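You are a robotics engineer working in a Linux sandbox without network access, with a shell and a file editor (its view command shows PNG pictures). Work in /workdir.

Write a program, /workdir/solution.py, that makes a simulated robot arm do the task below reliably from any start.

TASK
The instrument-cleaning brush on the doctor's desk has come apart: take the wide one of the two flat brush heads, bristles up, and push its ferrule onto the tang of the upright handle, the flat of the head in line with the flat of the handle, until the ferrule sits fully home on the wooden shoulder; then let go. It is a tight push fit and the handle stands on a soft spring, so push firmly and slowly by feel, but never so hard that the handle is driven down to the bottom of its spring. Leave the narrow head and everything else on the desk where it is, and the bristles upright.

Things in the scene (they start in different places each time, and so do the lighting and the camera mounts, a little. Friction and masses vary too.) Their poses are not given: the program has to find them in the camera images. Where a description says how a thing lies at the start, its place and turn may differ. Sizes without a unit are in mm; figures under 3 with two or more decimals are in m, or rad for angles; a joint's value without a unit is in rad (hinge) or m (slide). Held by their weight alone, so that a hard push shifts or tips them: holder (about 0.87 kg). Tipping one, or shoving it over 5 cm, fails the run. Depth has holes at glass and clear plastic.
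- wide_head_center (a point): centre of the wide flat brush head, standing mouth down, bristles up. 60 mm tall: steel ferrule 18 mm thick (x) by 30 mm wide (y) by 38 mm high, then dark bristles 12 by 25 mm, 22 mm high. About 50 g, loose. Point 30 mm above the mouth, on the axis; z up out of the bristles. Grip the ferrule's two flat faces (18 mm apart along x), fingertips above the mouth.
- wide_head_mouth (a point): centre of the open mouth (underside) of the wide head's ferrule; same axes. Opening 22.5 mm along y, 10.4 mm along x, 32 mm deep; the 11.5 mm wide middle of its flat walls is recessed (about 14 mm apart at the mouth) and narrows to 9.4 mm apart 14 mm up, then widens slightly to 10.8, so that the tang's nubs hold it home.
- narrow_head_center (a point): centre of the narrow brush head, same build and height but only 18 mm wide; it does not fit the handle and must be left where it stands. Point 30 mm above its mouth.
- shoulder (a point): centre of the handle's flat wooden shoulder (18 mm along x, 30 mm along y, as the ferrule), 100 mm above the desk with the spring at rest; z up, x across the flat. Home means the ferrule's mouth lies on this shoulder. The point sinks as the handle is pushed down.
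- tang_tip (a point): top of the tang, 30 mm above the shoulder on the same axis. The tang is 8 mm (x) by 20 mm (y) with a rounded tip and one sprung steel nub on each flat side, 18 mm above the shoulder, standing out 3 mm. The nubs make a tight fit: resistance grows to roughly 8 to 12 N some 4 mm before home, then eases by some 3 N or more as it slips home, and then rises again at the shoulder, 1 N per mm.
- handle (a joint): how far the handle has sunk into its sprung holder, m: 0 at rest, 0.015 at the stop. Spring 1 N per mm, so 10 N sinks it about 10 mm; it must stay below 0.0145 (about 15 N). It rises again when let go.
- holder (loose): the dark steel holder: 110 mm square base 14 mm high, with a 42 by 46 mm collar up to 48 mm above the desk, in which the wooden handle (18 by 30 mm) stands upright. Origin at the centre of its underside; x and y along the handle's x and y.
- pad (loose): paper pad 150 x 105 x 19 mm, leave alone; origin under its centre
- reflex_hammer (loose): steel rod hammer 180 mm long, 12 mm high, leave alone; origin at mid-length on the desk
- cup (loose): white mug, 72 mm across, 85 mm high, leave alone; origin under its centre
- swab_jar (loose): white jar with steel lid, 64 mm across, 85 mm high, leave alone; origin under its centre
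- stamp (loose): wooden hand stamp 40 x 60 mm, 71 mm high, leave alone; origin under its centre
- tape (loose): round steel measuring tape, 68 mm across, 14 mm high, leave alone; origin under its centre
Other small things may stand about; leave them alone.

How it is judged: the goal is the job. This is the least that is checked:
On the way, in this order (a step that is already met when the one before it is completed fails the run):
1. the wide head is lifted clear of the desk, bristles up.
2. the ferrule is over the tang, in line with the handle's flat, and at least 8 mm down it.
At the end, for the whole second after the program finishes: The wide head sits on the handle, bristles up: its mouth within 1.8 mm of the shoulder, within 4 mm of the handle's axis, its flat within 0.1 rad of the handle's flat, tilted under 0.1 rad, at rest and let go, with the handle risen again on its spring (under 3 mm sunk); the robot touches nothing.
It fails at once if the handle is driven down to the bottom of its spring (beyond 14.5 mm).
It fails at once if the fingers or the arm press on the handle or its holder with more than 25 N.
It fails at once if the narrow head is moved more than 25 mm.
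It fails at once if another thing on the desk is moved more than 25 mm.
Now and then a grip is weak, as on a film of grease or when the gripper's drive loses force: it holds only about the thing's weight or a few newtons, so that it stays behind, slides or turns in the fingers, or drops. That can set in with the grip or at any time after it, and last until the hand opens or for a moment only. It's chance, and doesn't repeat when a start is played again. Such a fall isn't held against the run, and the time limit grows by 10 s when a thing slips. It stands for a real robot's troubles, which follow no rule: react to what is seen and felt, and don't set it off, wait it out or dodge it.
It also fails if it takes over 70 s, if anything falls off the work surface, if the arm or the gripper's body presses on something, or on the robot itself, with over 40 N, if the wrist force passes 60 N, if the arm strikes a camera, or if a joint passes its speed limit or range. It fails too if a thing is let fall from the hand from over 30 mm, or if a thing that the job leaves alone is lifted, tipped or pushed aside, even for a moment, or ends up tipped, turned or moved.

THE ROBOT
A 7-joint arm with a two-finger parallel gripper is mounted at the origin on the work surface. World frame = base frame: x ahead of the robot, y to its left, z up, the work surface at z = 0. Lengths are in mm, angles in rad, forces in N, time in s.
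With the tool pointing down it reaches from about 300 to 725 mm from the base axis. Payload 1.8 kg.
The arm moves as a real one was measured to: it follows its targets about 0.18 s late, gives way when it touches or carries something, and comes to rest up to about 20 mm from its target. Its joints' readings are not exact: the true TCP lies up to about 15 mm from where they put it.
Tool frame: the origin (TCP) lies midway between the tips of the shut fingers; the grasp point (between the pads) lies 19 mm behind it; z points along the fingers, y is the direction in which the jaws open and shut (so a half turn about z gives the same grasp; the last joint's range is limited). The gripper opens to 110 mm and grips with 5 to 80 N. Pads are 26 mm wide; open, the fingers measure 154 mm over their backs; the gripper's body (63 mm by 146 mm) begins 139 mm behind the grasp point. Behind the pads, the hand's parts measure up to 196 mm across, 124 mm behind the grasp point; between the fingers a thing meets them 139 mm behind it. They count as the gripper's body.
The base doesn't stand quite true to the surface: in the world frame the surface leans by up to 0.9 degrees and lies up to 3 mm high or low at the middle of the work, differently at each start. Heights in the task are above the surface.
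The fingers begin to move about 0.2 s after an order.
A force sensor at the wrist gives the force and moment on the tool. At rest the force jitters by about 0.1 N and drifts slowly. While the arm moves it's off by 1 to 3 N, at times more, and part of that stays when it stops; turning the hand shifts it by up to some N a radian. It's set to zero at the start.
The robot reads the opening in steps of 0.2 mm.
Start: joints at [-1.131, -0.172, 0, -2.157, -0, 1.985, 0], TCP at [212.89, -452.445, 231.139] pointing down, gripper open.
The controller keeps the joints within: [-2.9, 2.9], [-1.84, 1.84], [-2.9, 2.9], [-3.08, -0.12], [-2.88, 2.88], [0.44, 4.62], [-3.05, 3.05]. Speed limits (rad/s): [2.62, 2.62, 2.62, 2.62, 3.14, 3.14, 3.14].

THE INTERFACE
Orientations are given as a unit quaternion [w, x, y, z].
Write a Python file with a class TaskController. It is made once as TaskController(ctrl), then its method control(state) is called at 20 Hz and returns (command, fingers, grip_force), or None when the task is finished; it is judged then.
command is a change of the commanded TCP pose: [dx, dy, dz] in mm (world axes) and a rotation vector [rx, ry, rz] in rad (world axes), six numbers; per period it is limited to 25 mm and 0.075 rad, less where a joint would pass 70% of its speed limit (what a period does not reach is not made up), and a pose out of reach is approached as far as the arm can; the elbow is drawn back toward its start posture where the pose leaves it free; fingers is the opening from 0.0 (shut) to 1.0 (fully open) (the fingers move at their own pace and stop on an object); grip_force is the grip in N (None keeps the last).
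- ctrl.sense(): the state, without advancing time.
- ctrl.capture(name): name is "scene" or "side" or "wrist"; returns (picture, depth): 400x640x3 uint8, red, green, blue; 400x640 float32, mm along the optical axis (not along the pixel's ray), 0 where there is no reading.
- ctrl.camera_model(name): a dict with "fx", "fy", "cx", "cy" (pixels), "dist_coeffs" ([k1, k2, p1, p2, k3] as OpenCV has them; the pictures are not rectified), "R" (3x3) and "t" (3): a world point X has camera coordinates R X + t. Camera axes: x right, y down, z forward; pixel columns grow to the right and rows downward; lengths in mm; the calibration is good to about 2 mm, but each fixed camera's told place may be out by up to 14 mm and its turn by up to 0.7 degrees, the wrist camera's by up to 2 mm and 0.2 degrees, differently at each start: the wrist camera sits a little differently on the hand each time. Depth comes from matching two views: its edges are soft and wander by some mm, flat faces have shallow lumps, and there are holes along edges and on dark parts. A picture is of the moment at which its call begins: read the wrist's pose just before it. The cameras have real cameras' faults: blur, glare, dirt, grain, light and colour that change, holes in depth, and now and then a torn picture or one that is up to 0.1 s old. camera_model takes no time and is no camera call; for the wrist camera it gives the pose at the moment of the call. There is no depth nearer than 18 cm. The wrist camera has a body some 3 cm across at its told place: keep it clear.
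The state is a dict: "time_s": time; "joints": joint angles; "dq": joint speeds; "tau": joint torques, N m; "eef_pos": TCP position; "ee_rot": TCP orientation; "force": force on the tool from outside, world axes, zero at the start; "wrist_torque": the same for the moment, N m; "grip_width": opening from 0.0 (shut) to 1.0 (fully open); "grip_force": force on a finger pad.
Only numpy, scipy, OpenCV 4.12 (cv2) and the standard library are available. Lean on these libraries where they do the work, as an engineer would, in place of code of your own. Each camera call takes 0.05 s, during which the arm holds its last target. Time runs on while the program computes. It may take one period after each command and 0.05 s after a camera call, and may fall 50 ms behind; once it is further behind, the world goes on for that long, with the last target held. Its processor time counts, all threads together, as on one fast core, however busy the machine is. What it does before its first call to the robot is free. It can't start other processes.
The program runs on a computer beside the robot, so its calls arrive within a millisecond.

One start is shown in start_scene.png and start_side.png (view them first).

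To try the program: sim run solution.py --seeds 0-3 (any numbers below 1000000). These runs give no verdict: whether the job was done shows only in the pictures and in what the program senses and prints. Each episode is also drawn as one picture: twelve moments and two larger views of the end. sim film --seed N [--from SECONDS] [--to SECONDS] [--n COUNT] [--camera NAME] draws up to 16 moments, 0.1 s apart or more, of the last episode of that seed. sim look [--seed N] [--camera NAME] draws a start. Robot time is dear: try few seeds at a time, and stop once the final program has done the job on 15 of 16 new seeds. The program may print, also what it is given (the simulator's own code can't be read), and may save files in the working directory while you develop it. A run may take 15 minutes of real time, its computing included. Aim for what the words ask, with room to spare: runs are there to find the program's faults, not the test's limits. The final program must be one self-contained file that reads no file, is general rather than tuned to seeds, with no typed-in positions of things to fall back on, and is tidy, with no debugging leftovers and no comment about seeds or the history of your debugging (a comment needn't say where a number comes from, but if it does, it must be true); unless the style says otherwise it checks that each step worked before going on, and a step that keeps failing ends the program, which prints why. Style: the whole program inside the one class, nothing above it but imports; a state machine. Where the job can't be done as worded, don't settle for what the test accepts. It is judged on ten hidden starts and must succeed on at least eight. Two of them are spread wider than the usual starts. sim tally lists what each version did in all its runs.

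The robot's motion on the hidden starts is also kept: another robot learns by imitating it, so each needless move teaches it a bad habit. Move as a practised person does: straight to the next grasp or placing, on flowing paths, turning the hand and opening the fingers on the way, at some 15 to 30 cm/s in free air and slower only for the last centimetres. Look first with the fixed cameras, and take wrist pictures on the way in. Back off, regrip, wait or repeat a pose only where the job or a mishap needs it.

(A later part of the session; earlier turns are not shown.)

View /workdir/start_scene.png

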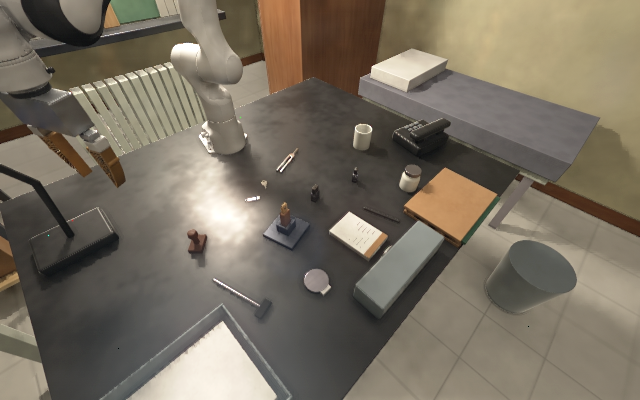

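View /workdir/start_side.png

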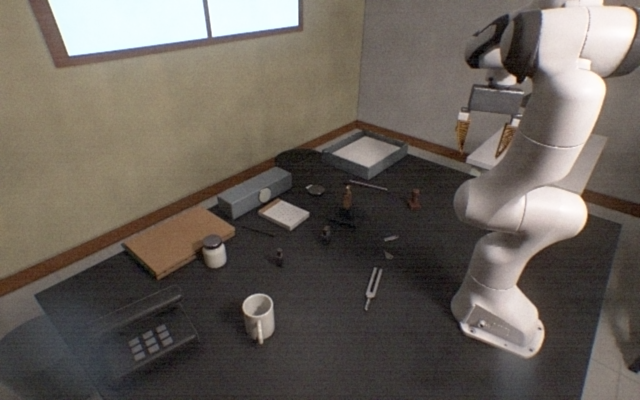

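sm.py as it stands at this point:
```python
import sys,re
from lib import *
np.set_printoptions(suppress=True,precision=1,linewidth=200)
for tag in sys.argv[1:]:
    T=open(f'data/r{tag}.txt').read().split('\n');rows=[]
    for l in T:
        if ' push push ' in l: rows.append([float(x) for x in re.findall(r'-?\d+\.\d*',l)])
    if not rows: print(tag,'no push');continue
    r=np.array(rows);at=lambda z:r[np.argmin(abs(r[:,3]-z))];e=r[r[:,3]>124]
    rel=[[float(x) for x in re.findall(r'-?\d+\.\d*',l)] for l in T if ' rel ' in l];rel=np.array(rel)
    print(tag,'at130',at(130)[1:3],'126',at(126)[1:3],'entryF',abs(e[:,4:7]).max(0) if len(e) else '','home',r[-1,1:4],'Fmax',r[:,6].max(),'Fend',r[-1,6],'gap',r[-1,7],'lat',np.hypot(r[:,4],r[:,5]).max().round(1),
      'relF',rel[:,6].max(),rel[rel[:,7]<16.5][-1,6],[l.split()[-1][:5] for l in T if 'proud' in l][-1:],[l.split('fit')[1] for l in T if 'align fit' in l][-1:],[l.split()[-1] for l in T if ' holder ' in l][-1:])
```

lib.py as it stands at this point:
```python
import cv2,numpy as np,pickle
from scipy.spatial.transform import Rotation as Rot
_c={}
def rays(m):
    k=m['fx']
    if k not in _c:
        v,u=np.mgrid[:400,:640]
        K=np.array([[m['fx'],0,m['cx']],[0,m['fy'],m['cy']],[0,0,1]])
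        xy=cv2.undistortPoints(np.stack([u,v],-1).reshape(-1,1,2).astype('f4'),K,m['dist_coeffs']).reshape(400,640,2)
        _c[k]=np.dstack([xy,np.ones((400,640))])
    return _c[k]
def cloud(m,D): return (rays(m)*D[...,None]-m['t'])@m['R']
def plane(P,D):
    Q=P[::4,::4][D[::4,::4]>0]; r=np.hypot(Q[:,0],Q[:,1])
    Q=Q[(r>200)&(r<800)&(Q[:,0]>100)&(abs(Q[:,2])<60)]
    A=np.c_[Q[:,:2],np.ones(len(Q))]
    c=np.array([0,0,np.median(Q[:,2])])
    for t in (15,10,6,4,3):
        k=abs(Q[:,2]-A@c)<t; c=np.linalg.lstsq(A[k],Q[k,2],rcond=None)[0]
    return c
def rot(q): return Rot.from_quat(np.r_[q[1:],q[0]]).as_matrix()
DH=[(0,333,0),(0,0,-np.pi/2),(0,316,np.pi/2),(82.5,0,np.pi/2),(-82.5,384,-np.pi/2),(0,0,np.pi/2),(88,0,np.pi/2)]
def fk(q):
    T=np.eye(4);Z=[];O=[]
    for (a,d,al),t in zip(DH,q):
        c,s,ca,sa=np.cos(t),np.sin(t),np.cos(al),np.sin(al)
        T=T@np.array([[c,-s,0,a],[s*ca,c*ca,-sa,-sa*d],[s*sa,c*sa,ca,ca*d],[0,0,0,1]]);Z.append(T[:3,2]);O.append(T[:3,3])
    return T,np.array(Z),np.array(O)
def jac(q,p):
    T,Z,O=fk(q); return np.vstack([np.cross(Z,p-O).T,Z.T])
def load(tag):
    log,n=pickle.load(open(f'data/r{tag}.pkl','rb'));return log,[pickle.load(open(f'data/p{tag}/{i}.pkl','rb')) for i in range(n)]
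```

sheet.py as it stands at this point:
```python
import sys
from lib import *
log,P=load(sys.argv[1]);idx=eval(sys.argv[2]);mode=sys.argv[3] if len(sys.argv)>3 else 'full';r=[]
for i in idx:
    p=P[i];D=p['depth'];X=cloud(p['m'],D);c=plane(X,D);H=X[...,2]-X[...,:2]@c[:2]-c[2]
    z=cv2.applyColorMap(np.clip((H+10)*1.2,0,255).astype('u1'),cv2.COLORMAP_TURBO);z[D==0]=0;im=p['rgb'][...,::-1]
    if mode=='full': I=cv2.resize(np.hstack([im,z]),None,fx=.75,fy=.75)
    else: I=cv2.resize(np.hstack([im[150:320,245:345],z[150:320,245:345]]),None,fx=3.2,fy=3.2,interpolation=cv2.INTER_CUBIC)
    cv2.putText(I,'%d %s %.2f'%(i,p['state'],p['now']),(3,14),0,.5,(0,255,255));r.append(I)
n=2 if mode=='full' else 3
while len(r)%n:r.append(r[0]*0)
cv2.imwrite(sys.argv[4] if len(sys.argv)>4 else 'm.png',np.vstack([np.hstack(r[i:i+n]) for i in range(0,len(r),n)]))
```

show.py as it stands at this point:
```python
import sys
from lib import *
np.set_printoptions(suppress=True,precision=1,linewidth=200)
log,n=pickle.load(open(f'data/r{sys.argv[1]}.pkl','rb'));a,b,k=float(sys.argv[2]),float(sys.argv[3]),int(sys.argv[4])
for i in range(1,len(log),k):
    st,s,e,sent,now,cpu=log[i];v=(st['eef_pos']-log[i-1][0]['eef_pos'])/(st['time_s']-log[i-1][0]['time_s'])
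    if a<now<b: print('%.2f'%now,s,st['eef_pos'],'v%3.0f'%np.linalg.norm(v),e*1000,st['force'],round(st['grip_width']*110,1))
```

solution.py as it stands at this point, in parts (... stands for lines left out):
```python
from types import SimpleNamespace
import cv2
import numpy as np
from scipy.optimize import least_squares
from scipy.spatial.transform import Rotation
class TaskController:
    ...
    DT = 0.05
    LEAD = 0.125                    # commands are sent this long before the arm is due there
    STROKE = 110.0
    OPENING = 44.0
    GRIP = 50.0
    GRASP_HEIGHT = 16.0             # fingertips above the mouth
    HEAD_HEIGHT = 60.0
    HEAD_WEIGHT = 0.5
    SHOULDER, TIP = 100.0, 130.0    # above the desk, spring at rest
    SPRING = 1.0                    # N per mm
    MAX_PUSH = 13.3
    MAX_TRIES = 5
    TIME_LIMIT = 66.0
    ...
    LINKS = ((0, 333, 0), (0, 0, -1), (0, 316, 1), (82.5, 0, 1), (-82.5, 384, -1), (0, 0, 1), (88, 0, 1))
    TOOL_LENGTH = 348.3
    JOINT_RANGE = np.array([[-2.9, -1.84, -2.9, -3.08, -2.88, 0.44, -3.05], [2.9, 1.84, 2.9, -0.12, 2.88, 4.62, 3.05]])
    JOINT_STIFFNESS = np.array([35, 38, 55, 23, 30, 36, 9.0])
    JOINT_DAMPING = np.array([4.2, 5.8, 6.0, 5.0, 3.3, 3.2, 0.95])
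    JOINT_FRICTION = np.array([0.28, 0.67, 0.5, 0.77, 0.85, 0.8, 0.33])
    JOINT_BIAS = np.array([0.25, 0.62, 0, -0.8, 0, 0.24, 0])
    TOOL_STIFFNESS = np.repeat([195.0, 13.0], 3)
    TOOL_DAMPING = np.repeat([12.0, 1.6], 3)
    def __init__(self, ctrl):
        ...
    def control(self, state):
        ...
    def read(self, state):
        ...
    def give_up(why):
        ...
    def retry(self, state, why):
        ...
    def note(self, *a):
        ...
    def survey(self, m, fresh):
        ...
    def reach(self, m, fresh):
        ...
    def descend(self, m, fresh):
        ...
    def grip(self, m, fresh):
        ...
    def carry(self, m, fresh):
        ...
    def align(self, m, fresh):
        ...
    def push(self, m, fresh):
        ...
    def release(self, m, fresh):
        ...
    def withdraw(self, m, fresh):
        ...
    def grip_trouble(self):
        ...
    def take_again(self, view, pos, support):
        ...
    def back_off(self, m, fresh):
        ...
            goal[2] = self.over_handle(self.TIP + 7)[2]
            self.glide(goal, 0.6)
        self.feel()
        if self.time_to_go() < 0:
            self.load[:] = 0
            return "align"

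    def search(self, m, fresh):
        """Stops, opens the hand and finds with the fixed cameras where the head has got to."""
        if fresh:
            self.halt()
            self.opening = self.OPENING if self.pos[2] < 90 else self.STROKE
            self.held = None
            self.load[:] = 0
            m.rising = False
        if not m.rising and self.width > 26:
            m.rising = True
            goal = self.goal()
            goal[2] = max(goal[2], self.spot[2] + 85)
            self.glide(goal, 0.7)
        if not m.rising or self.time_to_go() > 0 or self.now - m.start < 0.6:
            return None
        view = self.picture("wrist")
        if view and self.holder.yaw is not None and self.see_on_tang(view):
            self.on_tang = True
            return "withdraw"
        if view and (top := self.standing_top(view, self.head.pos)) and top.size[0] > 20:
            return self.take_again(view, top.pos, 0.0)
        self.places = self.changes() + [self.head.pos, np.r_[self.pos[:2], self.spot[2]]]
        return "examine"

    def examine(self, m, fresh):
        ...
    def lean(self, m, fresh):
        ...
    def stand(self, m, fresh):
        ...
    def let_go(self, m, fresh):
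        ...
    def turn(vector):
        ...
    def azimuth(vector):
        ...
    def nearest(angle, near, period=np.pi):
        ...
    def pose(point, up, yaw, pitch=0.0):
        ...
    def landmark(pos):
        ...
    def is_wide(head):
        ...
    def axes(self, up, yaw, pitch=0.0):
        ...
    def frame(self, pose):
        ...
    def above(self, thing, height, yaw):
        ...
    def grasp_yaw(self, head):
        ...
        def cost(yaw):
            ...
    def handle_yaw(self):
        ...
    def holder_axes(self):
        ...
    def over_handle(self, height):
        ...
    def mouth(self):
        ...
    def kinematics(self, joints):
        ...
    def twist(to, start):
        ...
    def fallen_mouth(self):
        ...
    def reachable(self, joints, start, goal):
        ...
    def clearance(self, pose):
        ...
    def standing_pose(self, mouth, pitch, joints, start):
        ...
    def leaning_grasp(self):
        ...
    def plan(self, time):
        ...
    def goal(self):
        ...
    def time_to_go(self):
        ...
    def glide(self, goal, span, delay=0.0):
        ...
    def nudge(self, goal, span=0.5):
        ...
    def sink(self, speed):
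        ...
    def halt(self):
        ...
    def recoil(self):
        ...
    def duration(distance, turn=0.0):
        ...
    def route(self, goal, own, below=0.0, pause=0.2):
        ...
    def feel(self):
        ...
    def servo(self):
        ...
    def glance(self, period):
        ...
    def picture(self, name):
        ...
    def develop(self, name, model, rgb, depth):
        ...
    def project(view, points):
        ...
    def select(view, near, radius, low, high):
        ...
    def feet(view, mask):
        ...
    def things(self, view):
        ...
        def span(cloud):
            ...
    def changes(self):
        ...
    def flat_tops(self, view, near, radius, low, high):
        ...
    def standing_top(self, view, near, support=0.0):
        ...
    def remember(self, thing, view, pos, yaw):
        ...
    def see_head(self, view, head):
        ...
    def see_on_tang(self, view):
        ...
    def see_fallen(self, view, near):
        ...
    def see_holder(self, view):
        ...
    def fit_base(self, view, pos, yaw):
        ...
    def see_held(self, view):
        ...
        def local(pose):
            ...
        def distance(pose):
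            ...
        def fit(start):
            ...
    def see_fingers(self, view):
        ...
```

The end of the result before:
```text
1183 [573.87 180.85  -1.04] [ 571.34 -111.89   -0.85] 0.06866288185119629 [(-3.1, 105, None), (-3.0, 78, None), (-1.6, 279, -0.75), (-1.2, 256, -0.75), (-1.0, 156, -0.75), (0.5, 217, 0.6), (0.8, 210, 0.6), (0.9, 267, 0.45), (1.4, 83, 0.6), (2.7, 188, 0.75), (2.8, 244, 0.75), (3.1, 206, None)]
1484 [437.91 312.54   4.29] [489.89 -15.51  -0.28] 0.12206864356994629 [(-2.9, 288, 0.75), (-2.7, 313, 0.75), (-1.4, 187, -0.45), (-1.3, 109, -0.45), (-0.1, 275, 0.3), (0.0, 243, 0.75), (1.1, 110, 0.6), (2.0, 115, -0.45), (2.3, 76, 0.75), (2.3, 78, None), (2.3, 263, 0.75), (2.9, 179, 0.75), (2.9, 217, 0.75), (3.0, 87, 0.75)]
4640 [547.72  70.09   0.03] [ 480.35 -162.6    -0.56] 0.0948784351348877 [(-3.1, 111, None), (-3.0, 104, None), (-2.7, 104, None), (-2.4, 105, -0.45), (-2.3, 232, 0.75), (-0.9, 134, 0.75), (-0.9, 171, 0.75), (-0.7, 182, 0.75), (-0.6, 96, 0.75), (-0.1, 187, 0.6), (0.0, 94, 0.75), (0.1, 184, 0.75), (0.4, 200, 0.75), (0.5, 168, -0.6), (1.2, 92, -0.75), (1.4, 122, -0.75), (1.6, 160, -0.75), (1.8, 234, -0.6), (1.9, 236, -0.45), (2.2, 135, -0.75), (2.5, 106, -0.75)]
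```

```bash
cd /workdir; cat >> harness.py <<'E'

_Rec = TaskController
FAULT = open('/workdir/fault.txt').read().split()
class TaskController(_Rec):
    """Development only: emulates mishaps from outside the program."""
    hit = None
    def control(s, st):
        if s.now == 0 and 'aim' in FAULT: s.aim_offset = np.array([float(FAULT[1]), float(FAULT[2]), 0])
        r = super().control(st)
        if r is None: return r
        c, f, g = r
        if 'drop' in FAULT:
            if s.hit is None and s.state == 'carry' and s.now - s.memo.start > float(FAULT[1]): s.hit = s.now
            if s.hit is not None and s.now - s.hit < float(FAULT[2]): f = 20.5 / 110
        if 'weak' in FAULT:
            if s.hit is None and s.state == 'push' and s.load[2] > float(FAULT[1]): s.hit = s.now
            if s.hit and f == 0: g = 5; f = float(FAULT[2]) / 110
            elif s.hit: s.hit = 0
        return c, f, g
E
cat > go.sh <<'E'
#!/bin/bash
cd /workdir; echo "${@:2}" > fault.txt; cat solution.py harness.py > dev.py
sim run dev.py --seeds $1 | tee o.txt; python3 sm.py $(grep -o "tag [0-9]*" o.txt | cut -d' ' -f2)
E
chmod +x go.sh; ./go.sh 8-9 drop 1.2 0.3; ./go.sh 10 drop 0 0.3;  ./go.sh 11 weak 2 17.8; ./go.sh 12 aim 5 0
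```

```text
seed 8: ran (57.4 s, 0.1 s of it while the program computed)
  peaks (forces smoothed over 0.04 s; joint_speed as a share of its limit): {'wrist_N': 7.89, 'joint_speed': 0.52}
  printed:
    reach@0.10 descend@2.30 grip@3.50 carry@3.90 5.8 s: the head was dropped
    search@5.80 examine@7.05 14.9 s: the head is not to be found
    search@14.95 examine@15.90 20.4 s: the head is not to be found
    search@20.45 examine@21.40 29.4 s: the head is not to be found
    search@29.45 examine@30.40 39.5 s: the head is not to be found
    search@39.45 examine@40.40 49.0 s: the head is not to be found
    search@49.05 examine@50.00 Giving up: the head is not to be found, time after time
    done@56.00 
    tag 3238 slowest 0.072
seed 9: ran (38.12 s, 0.22 s of it while the program computed)
  peaks (forces smoothed over 0.04 s; joint_speed as a share of its limit): {'wrist_N': 10.57, 'joint_speed': 0.44}
  printed:
    reach@0.10 descend@2.75 grip@3.90 carry@4.30 6.2 s: the head was dropped
    search@6.20 examine@7.45 lean@8.75 stand@13.26 let_go@21.96 examine@23.36 reach@25.36 descend@26.81 grip@28.01 carry@28.41 align@30.66 push@32.01 release@34.76 withdraw@35.41 The wide head sits home on the handle.
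    done@36.66 
    tag 2584 slowest 0.071
seed 8 drawn, picture: /workdir/pics/film_16_8.png
seed 9 drawn, picture: /workdir/pics/film_16_9.png
2 run
3238 no push
2584 at130 [ 0.1 -0.4] 126 [-1.1  0.3] entryF [0.5 0.3 0.4] home [-0.9  0.3 90.8] Fmax 11.4 Fend 10.1 gap 0.5 lat 1.3 relF 10.1 3.5 ['-0.03'] [' [ -3.32 -14.6    0.  ] 189 136 428'] ['1.907']
seed 10: ran (17.15 s)
  peaks (forces smoothed over 0.04 s; joint_speed as a share of its limit): {'wrist_N': 8.78, 'joint_speed': 0.52}
  printed:
    reach@0.10 descend@2.70 grip@3.90 carry@4.30 4.8 s: the head stayed behind
    search@4.85 descend@6.05 grip@7.25 carry@7.65 align@9.90 push@11.50 release@14.00 withdraw@14.60 The wide head sits home on the handle.
    done@15.85 
    tag 7239 slowest 0.032
seed 10 drawn, picture: /workdir/pics/film_17_10.png
1 run
7239 at130 [0.6 0.9] 126 [1.8 0.2] entryF [0.3 0.6 0.3] home [ 1.4 -0.3 91.1] Fmax 9.6 Fend 9.2 gap 0.3 lat 0.8 relF 9.2 3.9 ['-0.45'] [' [ -1.71 -14.61  -0.03] 175 149 410'] ['1.149']
seed 11: ran (16.22 s, 0.07 s of it while the program computed)
  peaks (forces smoothed over 0.04 s; joint_speed as a share of its limit): {'wrist_N': 9.77, 'joint_speed': 0.5}
  printed:
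    reach@0.10 descend@2.90 grip@4.10 carry@4.50 align@6.00 push@7.65 9.8 s: the head slid in the fingers
    release@9.75 withdraw@10.00 10.8 s: the head is not home yet
    descend@10.75 grip@11.35 push@11.85 release@13.00 withdraw@13.60 The wide head sits home on the handle.
    done@14.85 
    tag 617 slowest 0.031
seed 11 drawn, picture: /workdir/pics/film_18_11.png
1 run
617 at130 [-2.1  0.3] 126 [-0.   0.2] entryF [0.4 0.4 0.4] home [-0.9  0.2 90.7] Fmax 10.6 Fend 9.3 gap -0.3 lat 1.4 relF 9.3 4.3 ['-0.87'] [' [ -1.96 -15.55   0.01] 185 136 414'] ['1.008']
seed 12: ran (17.77 s, 0.12 s of it while the program computed)
  peaks (forces smoothed over 0.04 s; joint_speed as a share of its limit): {'wrist_N': 10.12, 'joint_speed': 0.4}
  printed:
    reach@0.10 descend@3.95 grip@5.10 carry@5.50 align@7.55 push@9.25 9.8 s: the mouth caught on the tang's tip
    back_off@9.80 align@10.55 push@11.60 release@14.45 withdraw@15.10 The wide head sits home on the handle.
    done@16.35 
    tag 5605 slowest 0.020
seed 12 drawn, picture: /workdir/pics/film_19_12.png
1 run
5605 at130 [ 1.9 -0.7] 126 [ 1.7 -0.5] entryF [0.6 2.  5.4] home [ 1.1 -0.2 91.3] Fmax 11.4 Fend 9.2 gap 0.6 lat 2.2 relF 9.3 3.4 ['-0.30'] [' [ -3.75 -14.03   0.  ] 207 142 431'] ['1.183']
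```

View /workdir/pics/film_16_8.png

```bash
cd /workdir; sim film --seed 9 --from 5.5 --to 27 --n 16 --camera side; python3 -c "
from lib import *
l,P=load(3238);print([(i,p['name'],p['state'],round(p['now'],1)) for i,p in enumerate(P)][14:42])"; python3 sheet.py 3238 '[19,20,21,22,23,24,29,34]'; python3 show.py 5605 1.5 5.2 3; grep " head " data/r5605.txt; grep "align fit\|carry fit" data/r7239.txt
```

View /workdir/m.png

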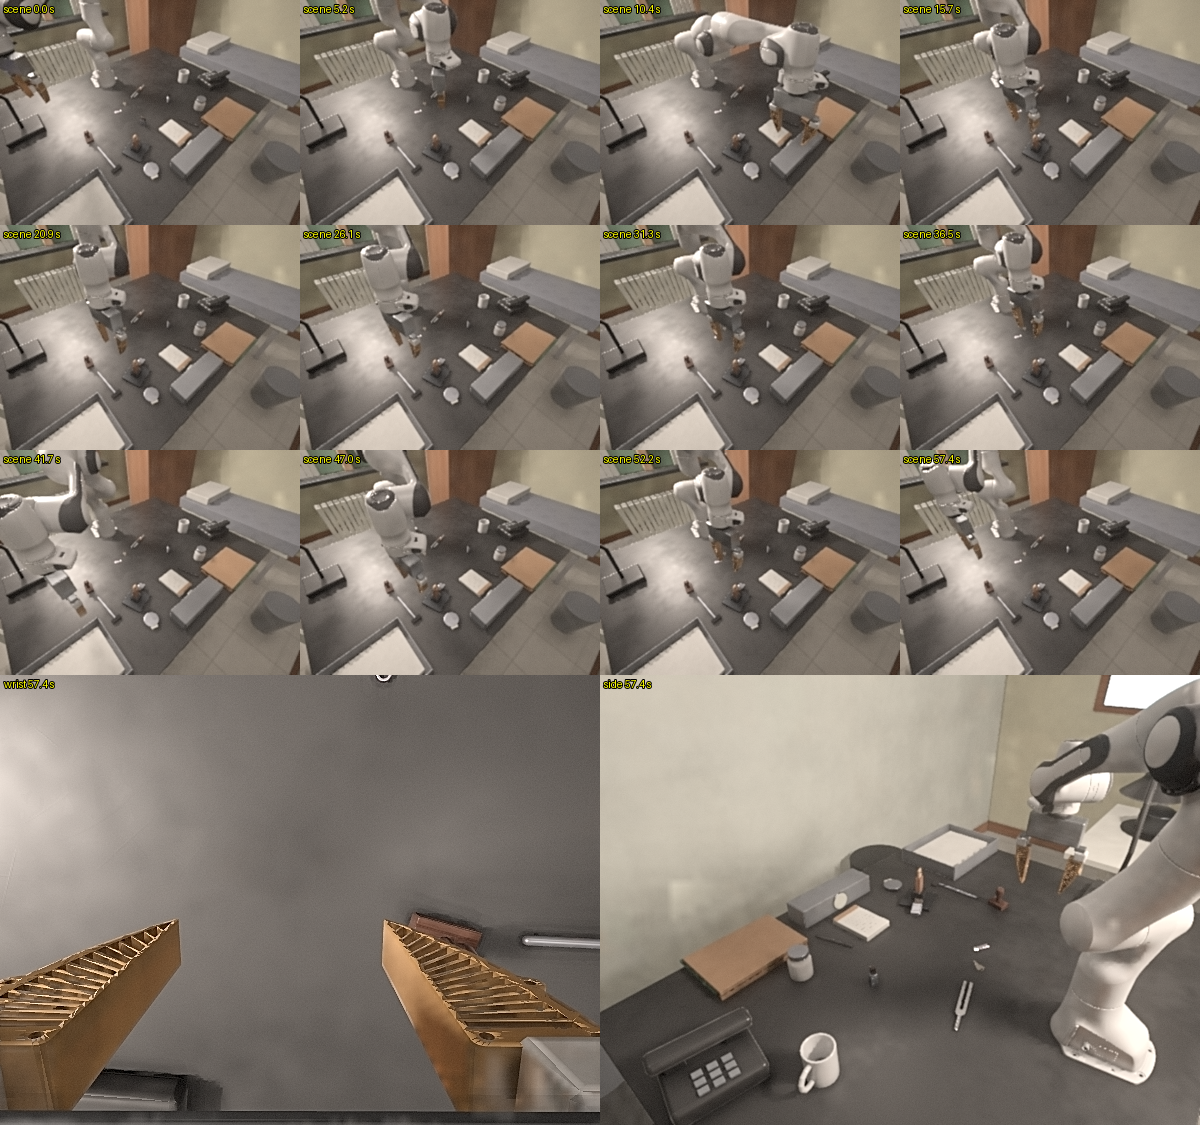

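```text
picture: /workdir/pics/part_0_9.png
[(14, 'wrist', 'descend', 3.4), (15, 'wrist', 'carry', 4.1), (16, 'wrist', 'carry', 4.4), (17, 'wrist', 'carry', 4.7), (18, 'wrist', 'carry', 5.0), (19, 'wrist', 'carry', 5.3), (20, 'wrist', 'carry', 5.6), (21, 'wrist', 'carry', 5.8), (22, 'wrist', 'search', 6.9), (23, 'scene', 'search', 7.0), (24, 'side', 'search', 7.0), (25, 'wrist', 'examine', 7.3), (26, 'wrist', 'examine', 7.5), (27, 'wrist', 'examine', 7.7), (28, 'wrist', 'examine', 7.8), (29, 'wrist', 'examine', 8.0), (30, 'wrist', 'examine', 9.8), (31, 'wrist', 'examine', 10.0), (32, 'wrist', 'examine', 10.2), (33, 'wrist', 'examine', 10.3), (34, 'wrist', 'examine', 10.4), (35, 'wrist', 'examine', 12.6), (36, 'wrist', 'examine', 12.7), (37, 'wrist', 'examine', 12.8), (38, 'wrist', 'examine', 13.0), (39, 'wrist', 'examine', 13.2), (40, 'wrist', 'examine', 14.3), (41, 'wrist', 'examine', 14.4)]
1.60 reach [ 349.  -189.4  232.6] v252 [ 0.2  1.8 -2.5  6.9  2.5 -1.4] [-1.4 -1.7 -0.5] 110.0
1.80 reach [ 371.6 -139.5  229.9] v268 [ 2.4 -0.2 -1.1  4.3 -0.5 -1.4] [ 0.1  1.3 -0.3] 110.0
2.00 reach [ 389.6 -108.3  226.9] v252 [ 2.1  4.8 -3.6 13.7  6.8 -0.2] [-0.9  0.7  1.3] 110.0
2.15 reach [415.8 -59.7 213.7] v271 [ 1.7  3.8 -2.9 10.   3.9 -0.5] [0.6 0.5 0.3] 110.0
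2.35 reach [441.6 -10.  194.9] v310 [ 0.7  2.1 -1.4  2.1  6.4  1. ] [ 1.  -0.1 -1.4] 110.0
2.50 reach [457.8  22.4 182.4] v225 [ 3.2  5.6 -2.1 14.9 -2.7 -2.9] [ 0.1 -2.  -0.4] 110.0
2.70 reach [486.2  74.3 165.2] v318 [-0.3  1.7 -2.5  7.   5.9 -3.7] [ 0.1  2.2 -1.1] 110.0
2.90 reach [501.8 104.3 151.7] v248 [ 1.4  7.2 -2.5 18.9 -0.1 -2.4] [-0.9  0.5 -0.5] 101.0
3.05 reach [529.9 156.9 134.5] v285 [-0.6  2.3 -2.5  6.5  3.5 -5.1] [-0.   1.1 -0.8] 46.5
3.25 reach [555.8 202.5 116.9] v285 [-1.3  2.6 -1.2  4.6  1.6  2.8] [ 1.3  0.2 -0.4] 44.0
3.40 reach [570.9 232.5 105.4] v197 [-2.2 -1.6  1.2 -7.3 -2.8 -7.4] [1.3 0.9 0.1] 44.0
3.60 reach [577.6 249.7  96.2] v 51 [-0.3 -3.7  4.2 -1.1 -6.  -5. ] [ 0.2  1.6 -1.1] 44.0
3.80 reach [578.6 248.5  97.7] v 39 [-1.4  0.1  1.1 -1.8 -2.3  6.3] [-0.6  0.3  0.1] 44.0
3.95 descend [579.1 242.7 100.3] v 14 [-1.2  2.5 -0.1  2.1 -0.8 -2.3] [0.1 0.2 0.4] 44.0
4.15 descend [579.  245.5 100.2] v 13 [ 0.2 -0.4  1.   1.4 -0.9  8.1] [-0.6  0.7 -0.8] 44.0
4.35 descend [580.8 244.3  97.4] v 30 [-0.6  0.1 -1.4 -1.7 -0.2  4.5] [ 0.1  1.  -0.8] 44.0
4.55 descend [579.7 240.3  82.3] v 94 [ 0.9  2.4 -2.3  2.6  0.8 -1.1] [-0.  -0.3  0.6] 44.0
4.75 descend [578.8 242.9  57.1] v132 [ 2.  -1.4  0.2  0.6 -1.5 -9.9] [-0.3  0.5 -0.6] 44.0
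4.95 descend [579.9 239.2  33.8] v109 [ 0.7  1.7  2.3  3.  -1.8  2.2] [-0.   0.9 -0.5] 44.0
5.15 grip [579.7 240.2  21.4] v 46 [ 0.8  0.7  2.5 -0.1 -3.3  5.1] [-0.5  0.7 -0.4] 44.0
1.70 reach head 285 [515.7  16.7   0.6] [-0.0119  0.0311  0.9994] 1.115
2.00 reach head 290 [517.4  17.1   2.9] [-0.0161  0.0304  0.9994] 1.719
2.30 reach head 310 [520.   19.2   4.9] [-0.0208  0.0291  0.9994] 2.9
2.60 reach head 336 [577.7 236.    1.8] [-0.0251  0.0268  0.9993] 1.09
2.90 reach head 320 [580.1 237.7   3.2] [-0.0295  0.0242  0.9993] 1.112
3.50 reach head 112 [583.3 240.7   4.4] [-0.036   0.02    0.9992] 1.155
3.80 reach head 53 [583.6 241.3   4.6] [-0.0368  0.0197  0.9991] 1.102
4.10 descend head 14 [583.1 240.5   4.8] [-0.0368  0.0206  0.9991] 1.09
4.30 descend head 29 [582.1 240.    4.9] [-0.0369  0.0208  0.9991] 1.132
4.50 descend head 95 [581.4 240.3   4.9] [-0.0367  0.0211  0.9991] 1.166
4.70 descend head 133 [580.9 240.9   5.1] [-0.0364  0.0205  0.9991] 1.162
4.90 descend head 109 [580.1 241.7   5.1] [-0.0364  0.0197  0.9991] 1.086
5.10 descend head 46 [579.8 242.4   5. ] [-0.0359  0.0194  0.9992] 1.096
4.55 carry fit [ -3.19 -14.47  -0.02] 191 148 402
4.85 carry fit [ -0.47 -29.74  -0.19] 0 94 294
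4.85 carry fit [ -2.91 -42.43  -0.03] 138 111 294
7.95 carry fit [ -2.28 -14.62  -0.01] 199 142 402
8.25 carry fit [ -2.02 -14.58  -0.02] 187 146 402
8.55 carry fit [ -2.17 -14.53  -0.01] 191 139 392
8.85 carry fit [ -2.19 -14.58  -0.02] 182 144 386
9.15 carry fit [ -2.13 -14.69  -0.01] 193 135 386
9.45 carry fit [ -2.33 -14.6   -0.01] 191 140 387
9.75 carry fit [ -2.31 -14.67  -0.01] 194 144 387
10.05 align fit [ -2.04 -14.6   -0.02] 189 142 390
10.25 align fit [ -2.04 -14.69  -0.02] 188 144 392
10.45 align fit [ -2.04 -14.64  -0.01] 183 141 387
10.65 align fit [ -2.7  -14.76   0.  ] 184 143 396
10.85 align fit [ -2.32 -14.72  -0.01] 183 144 393
11.05 align fit [ -2.35 -14.78  -0.01] 183 148 401
11.25 align fit [ -1.93 -14.69  -0.02] 177 147 416
11.45 align fit [ -1.71 -14.61  -0.03] 175 149 410
```

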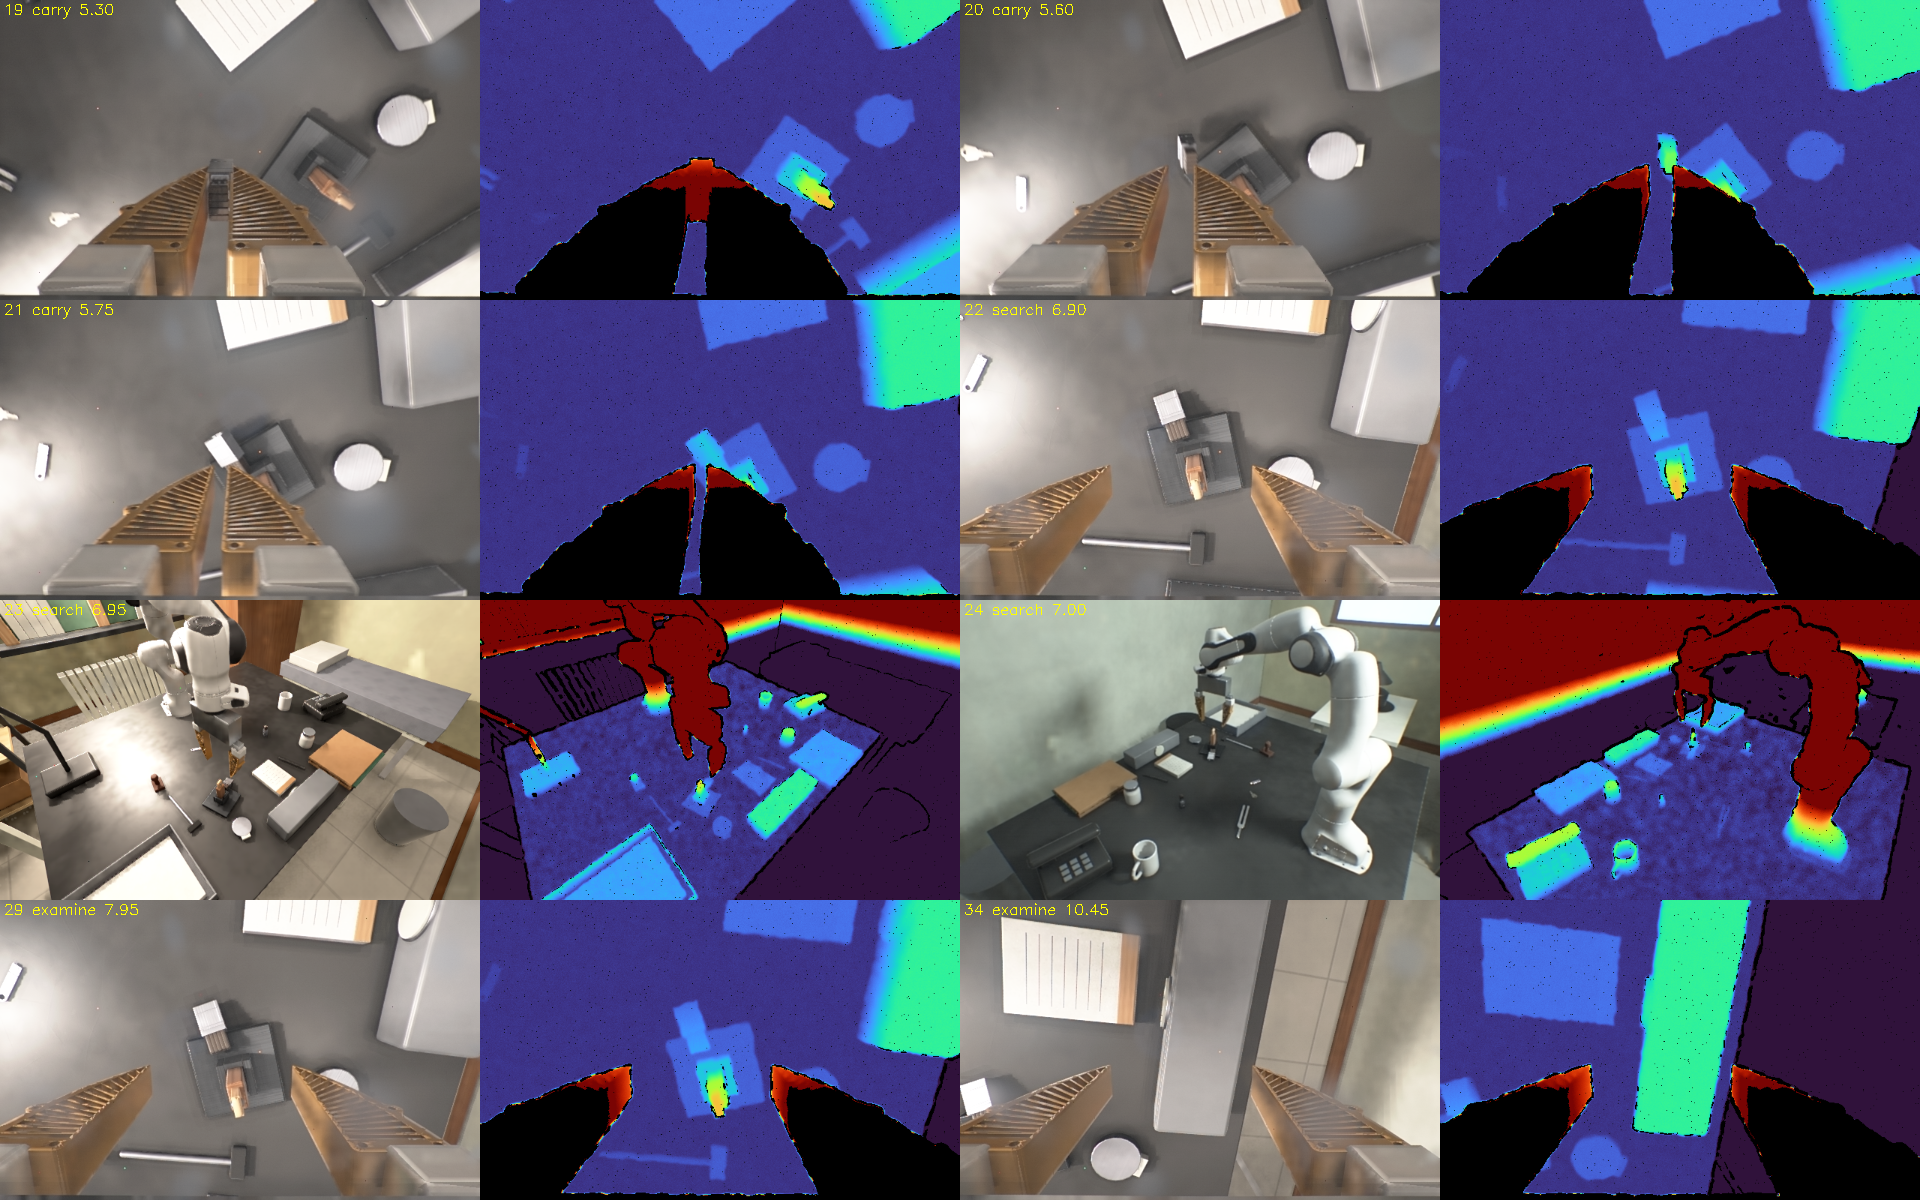

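View /workdir/pics/part_0_9.png

```bash
cd /workdir; python3 show.py 2584 8.5 27 6; grep fallen data/r2584.txt | cut -c1-260; grep -n "def search" solution.py; sed -n '/def search/,/def let_go/p' solution.py
```

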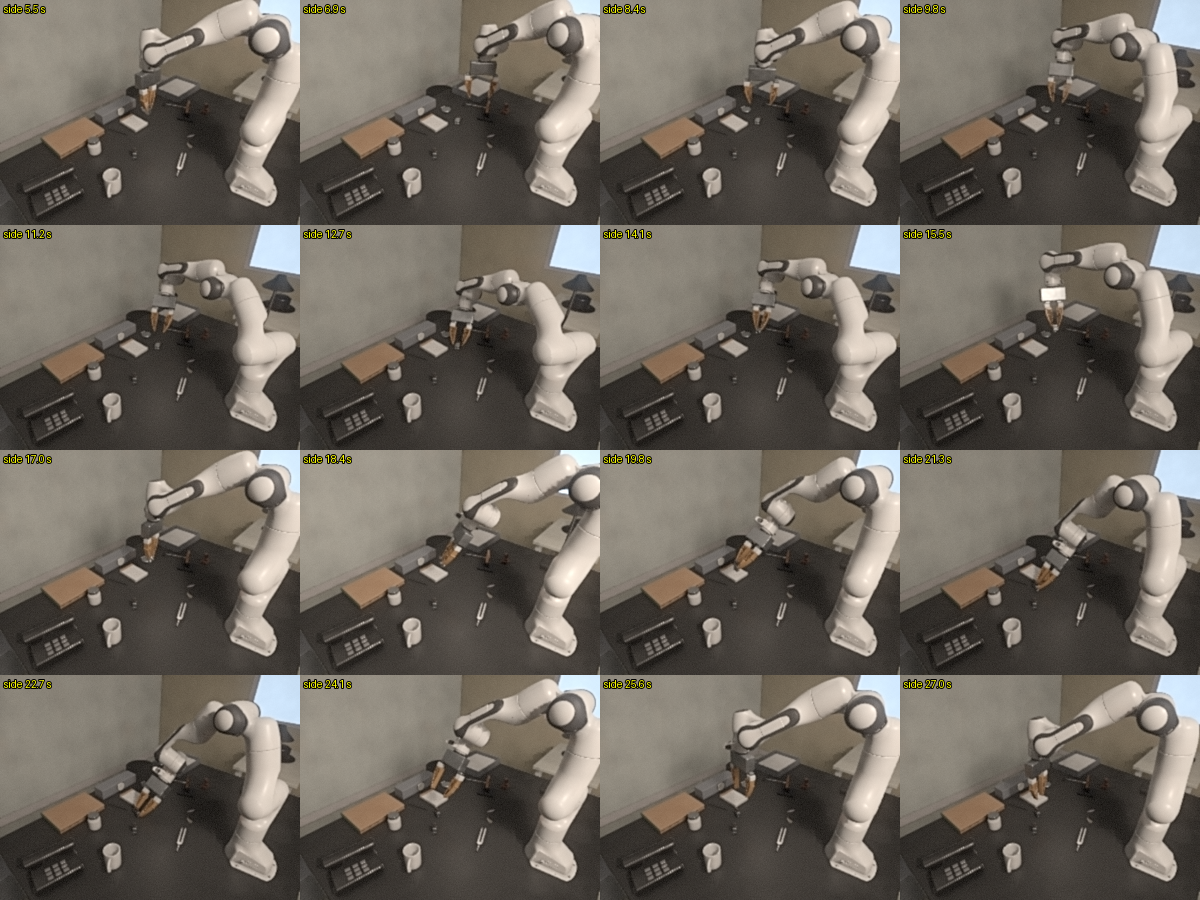

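```text
8.65 examine [557.9 -58.5 159.9] v 40 [ 1.3 -2.6  3.6  0.  -7.5 -5.7] [-0.   0.9 -0.9] 110.0
9.06 lean [558.4 -60.8 165.2] v 23 [ 1.6 -0.9 -2.   1.4  2.1  4.7] [-0.9  0.7 -0.8] 101.0
9.36 lean [564.4 -70.  165.7] v 46 [ 0.5  0.9 -2.5 -2.  -1.   7. ] [-0.1  0.4 -0.5] 56.2
9.66 lean [574.6 -82.8 162.3] v 48 [-1.8  2.1  0.9 -0.7 -2.6  6. ] [ 0.4 -0.4 -0.1] 56.0
9.96 lean [582.  -94.1 164.1] v 51 [-1.2  1.5  0.3  3.7 -2.6  2.4] [ 0.4 -0.6 -0.1] 56.0
10.26 lean [ 589.3 -104.3  162. ] v 46 [-1.7  1.7  4.4  1.2  1.8 -2.8] [ 0.6 -0.7 -0.9] 56.0
10.61 lean [ 590.8 -106.3  164.7] v 29 [-1.2  0.6  2.3  1.8  6.2 -1.2] [-0.  -0.4 -0.3] 56.0
10.96 lean [ 584.6 -107.2  148.5] v101 [-1.  -1.3 -2.  10.8  0.1 -1.2] [ 0.3 -0.1  0.9] 56.0
11.36 lean [ 580.8 -108.    98.7] v110 [ 1.  -1.5  0.6  0.3 -2.2  2.5] [-0.  -1.  -0.6] 56.0
11.71 lean [ 580.1 -107.8   56.6] v122 [ 1.7 -0.7  0.9  1.  -3.   2. ] [-0.8 -0.4 -1.2] 56.0
12.11 lean [ 581.4 -105.9   15.8] v 80 [ 0.4 -1.1  1.1 -0.4 -1.9  2.1] [-0.5  0.4 -1.3] 56.0
12.41 lean [ 582.5 -104.     9.5] v 21 [-0.7 -2.   0.3 -3.5  0.1  2.8] [-0.3  0.1 -0.4] 56.0
12.71 lean [ 582.8 -105.3   11. ] v  2 [-0.8 -0.4 -1.2 -0.4  2.4  0.8] [ 0.1 -0.4 -0.4] 56.0
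13.01 lean [ 582.6 -105.5   11.2] v  1 [-0.7 -0.3 -1.3 -0.8  2.9 -0.5] [ 0.3 -0.4 -0.1] 26.9
13.31 stand [ 582.5 -105.4   11.1] v  1 [-0.5 -0.3 -1.3 -1.5  3.1 -1.3] [ 0.5 -0.6  0.4] 27.1
13.61 stand [ 581.9 -105.5   13.8] v 40 [-0.  -0.2  6.8 -0.   0.1 -0.6] [ 0.2 -0.1 -2.8] 27.1
13.91 stand [ 580.  -106.9   72.5] v292 [ 1.9  1.2  5.5  1.1 -3.  -1.3] [-0.7 -1.1 -0.8] 27.1
14.21 stand [ 581.4 -107.9  150.3] v188 [ 0.5  2.2 -1.9 13.6  2.2 -6.8] [-0.6 -0.5  0.9] 27.1
14.51 stand [ 581.9 -107.3  174.4] v 29 [-0.2  2.7 -0.4  4.4  3.2  0.2] [-0.  -0.5 -0.9] 27.1
14.81 stand [580.9 -96.9 169.7] v 76 [-0.3  1.3  4.7  1.6 -4.3 -0. ] [ 0.4 -1.1 -0.9] 27.1
15.11 stand [579.8 -79.1 173.9] v 57 [-1.3 -1.7  0.4  4.6 -0.6 -2.3] [ 0.3  0.6 -0.5] 27.1
15.41 stand [576.8 -65.2 173.1] v 60 [-0.4 -0.7  1.2 -1.6 -1.7  0.2] [-0.1 -0.2 -1.5] 27.1
15.71 stand [574.2 -49.  174.7] v 51 [ 0.1 -2.  -0.4 -2.6 -0.5 -0.9] [-0.   0.1 -1. ] 27.1
16.01 stand [571.6 -34.2 174.2] v 53 [ 0.7 -1.8  0.1 -3.4 -1.  -0.7] [-0.4  0.2 -0.9] 27.1
16.31 stand [569.1 -20.  174.3] v 48 [ 1.2 -1.1  0.  -3.3 -0.8 -0.4] [-0.1  0.2 -0.4] 27.1
16.61 stand [566.8  -5.6 174. ] v 46 [ 1.4 -0.5  0.4 -2.9 -1.2 -0.5] [ 0.1  0.5 -1. ] 27.1
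16.91 stand [564.8   6.3 174.1] v 42 [ 1.3  2.5  0.3 -6.7 -1.9  2.2] [-0.7 -0.3 -1.1] 27.1
17.21 stand [562.5  23.  173.6] v 44 [ 1.5  0.7  0.8 -5.3 -2.5  0.5] [-0.9  0.2 -0.3] 27.1
17.51 stand [560.6  37.6 173.5] v 57 [ 1.4  1.   0.9 -4.1 -2.3  0.5] [-0.5 -0.3 -1.1] 27.1
17.81 stand [558.8  52.4 173.5] v 47 [ 1.2  1.1  0.9 -3.  -2.1  0.4] [-0.8 -0.2 -0.8] 27.1
18.11 stand [557.   68.  173.4] v 50 [ 0.9  0.5  1.  -1.9 -2.   0.1] [-1.1 -0.5 -1.4] 27.1
18.41 stand [553.4  81.7 174.8] v 69 [ 2.4  1.7 -0.4  0.3 -3.7  1.7] [-1.2 -0.5 -0.8] 27.1
18.71 stand [553.2  97.8 175. ] v 61 [ 0.5  0.6 -0.6  1.4 -2.7 -0.4] [ 0.  -0.3 -0.5] 27.1
19.01 stand [551.8 113.6 174.7] v 54 [-0.1 -0.4 -0.3  3.5 -1.4 -1.3] [-1.3  0.2 -0.5] 27.1
19.31 stand [551.9 123.2 172.3] v 26 [-1.7  0.7  2.   5.5 -3.3 -0.1] [ 0.2 -0.4 -0.3] 27.1
19.66 stand [551.4 125.5 172.4] v  4 [-1.5  0.5  0.8  3.3  0.4  0. ] [-0.1 -0.6 -0.1] 27.1
19.96 stand [549.5 128.1 150. ] v162 [ 0.4 -2.  -7.4 -3.9 11.5  1.1] [-2.  -0.4  1. ] 27.1
20.26 stand [548.  128.2  76.1] v254 [ 1.9 -2.2 -1.1  1.2  1.6 -2.3] [-0.2 -0.5 -2.2] 27.1
20.56 stand [548.1 127.7  25.3] v 92 [ 1.8 -1.7  5.2  2.7 -6.6 -3.8] [-0.8 -0.2 -2.1] 27.1
20.86 stand [551.4 126.5  27. ] v 42 [-1.5 -0.4 -1.6 -1.8  4.   0.2] [-0.4  0.1 -0.3] 27.1
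21.16 stand [551.9 127.3  28.2] v  7 [-2.  -1.2 -3.1 -2.5  7.3 -3. ] [-0.7 -0.  -0.6] 27.1
21.46 stand [550.7 126.7  23.6] v 27 [-0.8 -0.7 -1.3 -3.8  1.6  1.1] [-0.9  0.  -0.7] 27.1
21.76 stand [550.8 126.9  20.3] v  4 [-0.9 -0.9 -1.5 -2.7 -0.4  4.7] [-0.5  0.3 -0.5] 27.1
22.06 let_go [550.  126.7  16.8] v 11 [-0.  -0.7  0.4 -1.7 -0.5  3.1] [-0.2  0.  -0.5] 27.1
22.36 let_go [549.7 125.5  17.6] v  6 [ 0.2  0.5 -0.4 -1.4  1.6 -3.3] [-0.4 -0.3 -0.1] 52.5
22.66 let_go [550.4 126.4  17.6] v 13 [-0.5 -0.4  0.8  0.6  0.5 -1. ] [-0.7  0.3 -0.6] 53.0
22.96 let_go [551.9 124.4  45.6] v187 [-2.   1.6  4.8  1.9 -5.4 -1.6] [ 0.2  0.9 -2.7] 53.0
23.26 let_go [552.1 125.1 122.8] v257 [-2.2  0.9 -4.1  3.2  4.2 -1.8] [-0.6 -1.   1.2] 53.0
23.56 examine [550.4 126.4 164.6] v 54 [-0.5 -0.5 -5.5  4.1  7.1 -2.8] [-0.5  0.4  1.5] 53.0
23.86 examine [546.5 122.2 159.4] v 29 [  2.7   1.3   2.8   2.1 -11.7  -1.8] [ 0.1 -1.1 -1.4] 109.5
24.16 examine [547.3 119.8 165.7] v 33 [ 0.2 -2.1 -3.5  7.1 -2.1 -4.6] [-0.8  0.1  0.8] 110.0
24.46 examine [543.9 111.7 162.7] v 23 [ 1.8 -0.2 -0.3  4.8 -1.6 -1.7] [ 0.  -0.1 -0.6] 110.0
24.76 examine [543.  105.4 166.1] v 34 [ 1.  -0.1 -2.3 -0.7 -0.  -1.3] [-0.6  0.1  0.5] 110.0
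25.06 examine [543.3 103.5 164.3] v 20 [-0.5 -2.3  0.8 -6.5 -0.7 -1.4] [-0.6  0.8 -0.4] 110.0
25.51 reach [543.5 100.5 164.8] v  3 [-0.9 -0.3  0.5 -5.2  1.3  4.6] [-0.4 -0.   0.2] 110.0
25.86 reach [543.6 101.8 165.5] v  9 [ 0.5  0.7 -0.2 -2.9  0.8  8.7] [-1.  -0.2 -0.3] 44.8
26.21 reach [547.5 108.1 164.8] v 18 [ 0.  -0.   0.5 -1.6  0.7  1.5] [-0.2  0.3 -0.2] 44.0
26.56 reach [550.7 113.1 164.7] v 27 [ 0.3  0.8 -0.9 -0.4  0.6 -3.1] [-0.3  0.3  0.5] 44.0
26.91 descend [553.8 119.3 145. ] v 88 [ 0.9  0.2  0.   0.4 -1.9 -2.4] [ 0.4 -0.4  1.4] 44.0
8.60 examine fallen namespace(pos=array([ 595.26207989, -117.35248812,    5.71448589]), up=array([-0.00499278,  0.03073067,  0.99951523]), thick=18, across=30, support=0.0, whole=True, yaw=-1.1231519797560185) [59.12501271 27.62148833]
8.75 examine fallen namespace(pos=array([ 595.04437821, -116.76644659,    5.70184777]), up=array([-0.00507086,  0.03061146,  0.9995185 ]), thick=18, across=30, support=0.0, whole=True, yaw=-1.104447396926) [58.79900604 27.91135425]
10.56 lean fallen namespace(pos=array([ 587.32753386, -120.36778841,   -2.11314193]), up=array([0.01021674, 0.0410511 , 0.99910481]), thick=18, across=30, support=0.0, whole=True, yaw=-1.154080238226669) [61.29612822 27.27647859]
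10.81 lean fallen namespace(pos=array([ 587.31409797, -120.72447306,   -2.19051339]), up=array([0.01021676, 0.04150907, 0.99908589]), thick=18, across=30, support=0.0, whole=True, yaw=-1.1164814793043547) [61.04240281 27.65420849]
11.06 lean fallen namespace(pos=array([ 587.15473689, -120.48865202,   -2.07619938]), up=array([0.01006621, 0.04104595, 0.99910655]), thick=18, across=30, support=0.0, whole=True, yaw=-1.1102661822594033) [61.47715078 27.3052603 ]
11.31 lean fallen namespace(pos=array([ 587.18600001, -119.30455838,   -1.98848434]), up=array([0.00955013, 0.04102175, 0.99911261]), thick=18, across=30, support=0.0, whole=True, yaw=-1.1236093612406624) [60.78625595 28.17254979]
11.56 lean fallen namespace(pos=array([ 587.36337788, -118.47706766,   -1.94475707]), up=array([0.00942977, 0.0409056 , 0.99911852]), thick=18, across=30, support=0.0, whole=True, yaw=-1.13705532062977) [60.51031524 28.25175345]
11.81 lean fallen namespace(pos=array([ 587.17767302, -117.41134705,   -1.78424301]), up=array([0.00905478, 0.04085751, 0.99912395]), thick=18, across=30, support=0.0, whole=True, yaw=-1.1159895164643459) [62.18888648 28.4408704 ]
12.06 lean fallen namespace(pos=array([ 587.38345666, -116.78324574,   -1.65871333]), up=array([0.00878251, 0.04031619, 0.99914837]), thick=18, across=30, support=0.0, whole=True, yaw=-1.141177311142254) [61.27263107 27.83356565]
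394:    def search(self, m, fresh):
    def search(self, m, fresh):
        """Stops, opens the hand and finds with the fixed cameras where the head has got to."""
        if fresh:
            self.halt()
            self.opening = self.OPENING if self.pos[2] < 90 else self.STROKE
            self.held = None
            self.load[:] = 0
            m.rising = False
        if not m.rising and self.width > 26:
            m.rising = True
            goal = self.goal()
            goal[2] = max(goal[2], self.spot[2] + 85)
            self.glide(goal, 0.7)
        if not m.rising or self.time_to_go() > 0 or self.now - m.start < 0.6:
            return None
        view = self.picture("wrist")
        if view and self.holder.yaw is not None and self.see_on_tang(view):
            self.on_tang = True
            return "withdraw"
        if view and (top := self.standing_top(view, self.head.pos)) and top.size[0] > 20:
            return self.take_again(view, top.pos, 0.0)
        self.places = self.changes() + [self.head.pos, np.r_[self.pos[:2], self.spot[2]]]
        return "examine"

    def examine(self, m, fresh):
        """Looks down on the next likely place to learn whether the head stands or lies there."""
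        if fresh:
            if not self.places:
                return self.retry("search", "the head is not to be found")
            m.place, m.finds, m.looks = self.places.pop(0), [], 0
            self.opening = self.STROKE
            yaw = self.goal()[5]
            self.route(self.pose(m.place + self.axes(self.holder.up, yaw) @ [-35, 0, 165], self.holder.up, yaw), m.place)
        if self.time_to_go() < 0.2 and (view := self.glance(0.15)):
            m.looks += 1
            m.finds += filter(None, [self.see_fallen(view, m.place)])
        if len(m.finds) >= 2:
            find = m.finds[-1]
            if find.across is None:
                return self.take_again(view, find.pos, find.support)
            self.fallen = find
            return "lean"
        if m.looks > 4:
            return "examine"

    def lean(self, m, fresh):
        """Takes the lying head by its ferrule with the hand leaning toward the bristles."""
        if fresh:
            grasp = self.leaning_grasp()
            if grasp is None:
                return self.give_up("the fallen head lies where it cannot be picked up")
            m.phase, m.offset = "approach", grasp[:3] - self.fallen.pos
            self.opening = self.fallen.across + 26
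            self.route(grasp + [0, 0, 150, 0, 0, 0, 0], self.fallen.pos)
        fallen = self.fallen
        if m.phase == "approach" and self.time_to_go() < 0.2:
            m.phase, m.force = "lower", self.force
            self.glide(np.r_[fallen.pos + m.offset, self.goal()[3:]], 1.9)
        elif m.phase == "lower":
            if self.time_to_go() > 0.3 and (view := self.glance(0.25)):
                find = self.see_fallen(view, fallen.pos)
                if find and find.across == fallen.across and find.whole:
                    fallen.pos = find.pos
                fallen.pos[2] += view.level + fallen.support - fallen.pos @ view.up
                self.nudge(np.r_[fallen.pos + m.offset, view.up[:2], self.goal()[5:]])
            touched = np.linalg.norm(self.force - m.force) > 6
            if touched:
                self.recoil()
                if self.pos[2] > fallen.pos[2] + m.offset[2] + 7:
                    return self.retry("search", "the fingers met something on the way down")
            if touched or self.time_to_go() < -0.1:
                self.opening = 0.0
                m.phase, m.shut = "shut", self.now
        elif m.phase == "shut" and self.now - m.shut > 0.7:
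            if abs(self.width - self.fallen.across + 2) > 4:
                return self.retry("search", "the grip missed the fallen head")
            lean = self.goal()[6]
            self.held = SimpleNamespace(pos=self.rot.T @ (self.fallen_mouth() - self.pos) * [1, 0, 1],
                                        pitch=np.sign(lean) * np.pi / 2 - lean, fixes=[], unseen=0)
            return "stand"

    def stand(self, m, fresh):
        """Sets the head down upright on the spot it came from, however it sits in the fingers."""
        if fresh:
            self.halt()
            m.goal = self.standing_pose(self.held.pos, self.held.pitch, self.joints, self.goal())
            if m.goal is None:
                return self.give_up("there is no room to stand the head up")
            m.phase = "lift"
            goal = self.goal()
            goal[2] = max(goal[2], self.spot[2] + 175)
            self.glide(goal, self.duration(goal[2] - self.goal()[2]))
        if self.width < 7:
            return self.retry("search", "the head was dropped")
        if m.phase == "lift" and self.time_to_go() < 0.4:
            goal = m.goal.copy()
            goal[2] = self.goal()[2]
            change = goal - self.goal()
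            self.glide(goal, self.duration(np.linalg.norm(change[:3]), 1.6 * np.linalg.norm(change[5:])))
            m.phase = "cross"
        elif m.phase == "cross" and self.time_to_go() < 0.2:
            m.phase = "lower"
            if view := self.picture("wrist"):       # the desk as the hand now sees it
                m.goal[2] += (view.level - self.spot @ view.up)
                m.goal[3:5] = view.up[:2]
            self.glide(m.goal + [0, 0, 10, 0, 0, 0, 0], self.duration(self.goal()[2] - m.goal[2]))
        elif m.phase == "lower" and self.time_to_go() < -0.2:
            m.phase, m.force = "touch", self.force
        elif m.phase == "touch":
            self.sink(12)
            if self.force[2] - m.force[2] > 2.0 or self.goal()[2] < m.goal[2] - 25:
                self.creep[:] = 0
                self.origin[2] += self.pos[2] - self.goal()[2]
                return "let_go"

    def let_go(self, m, fresh):
```

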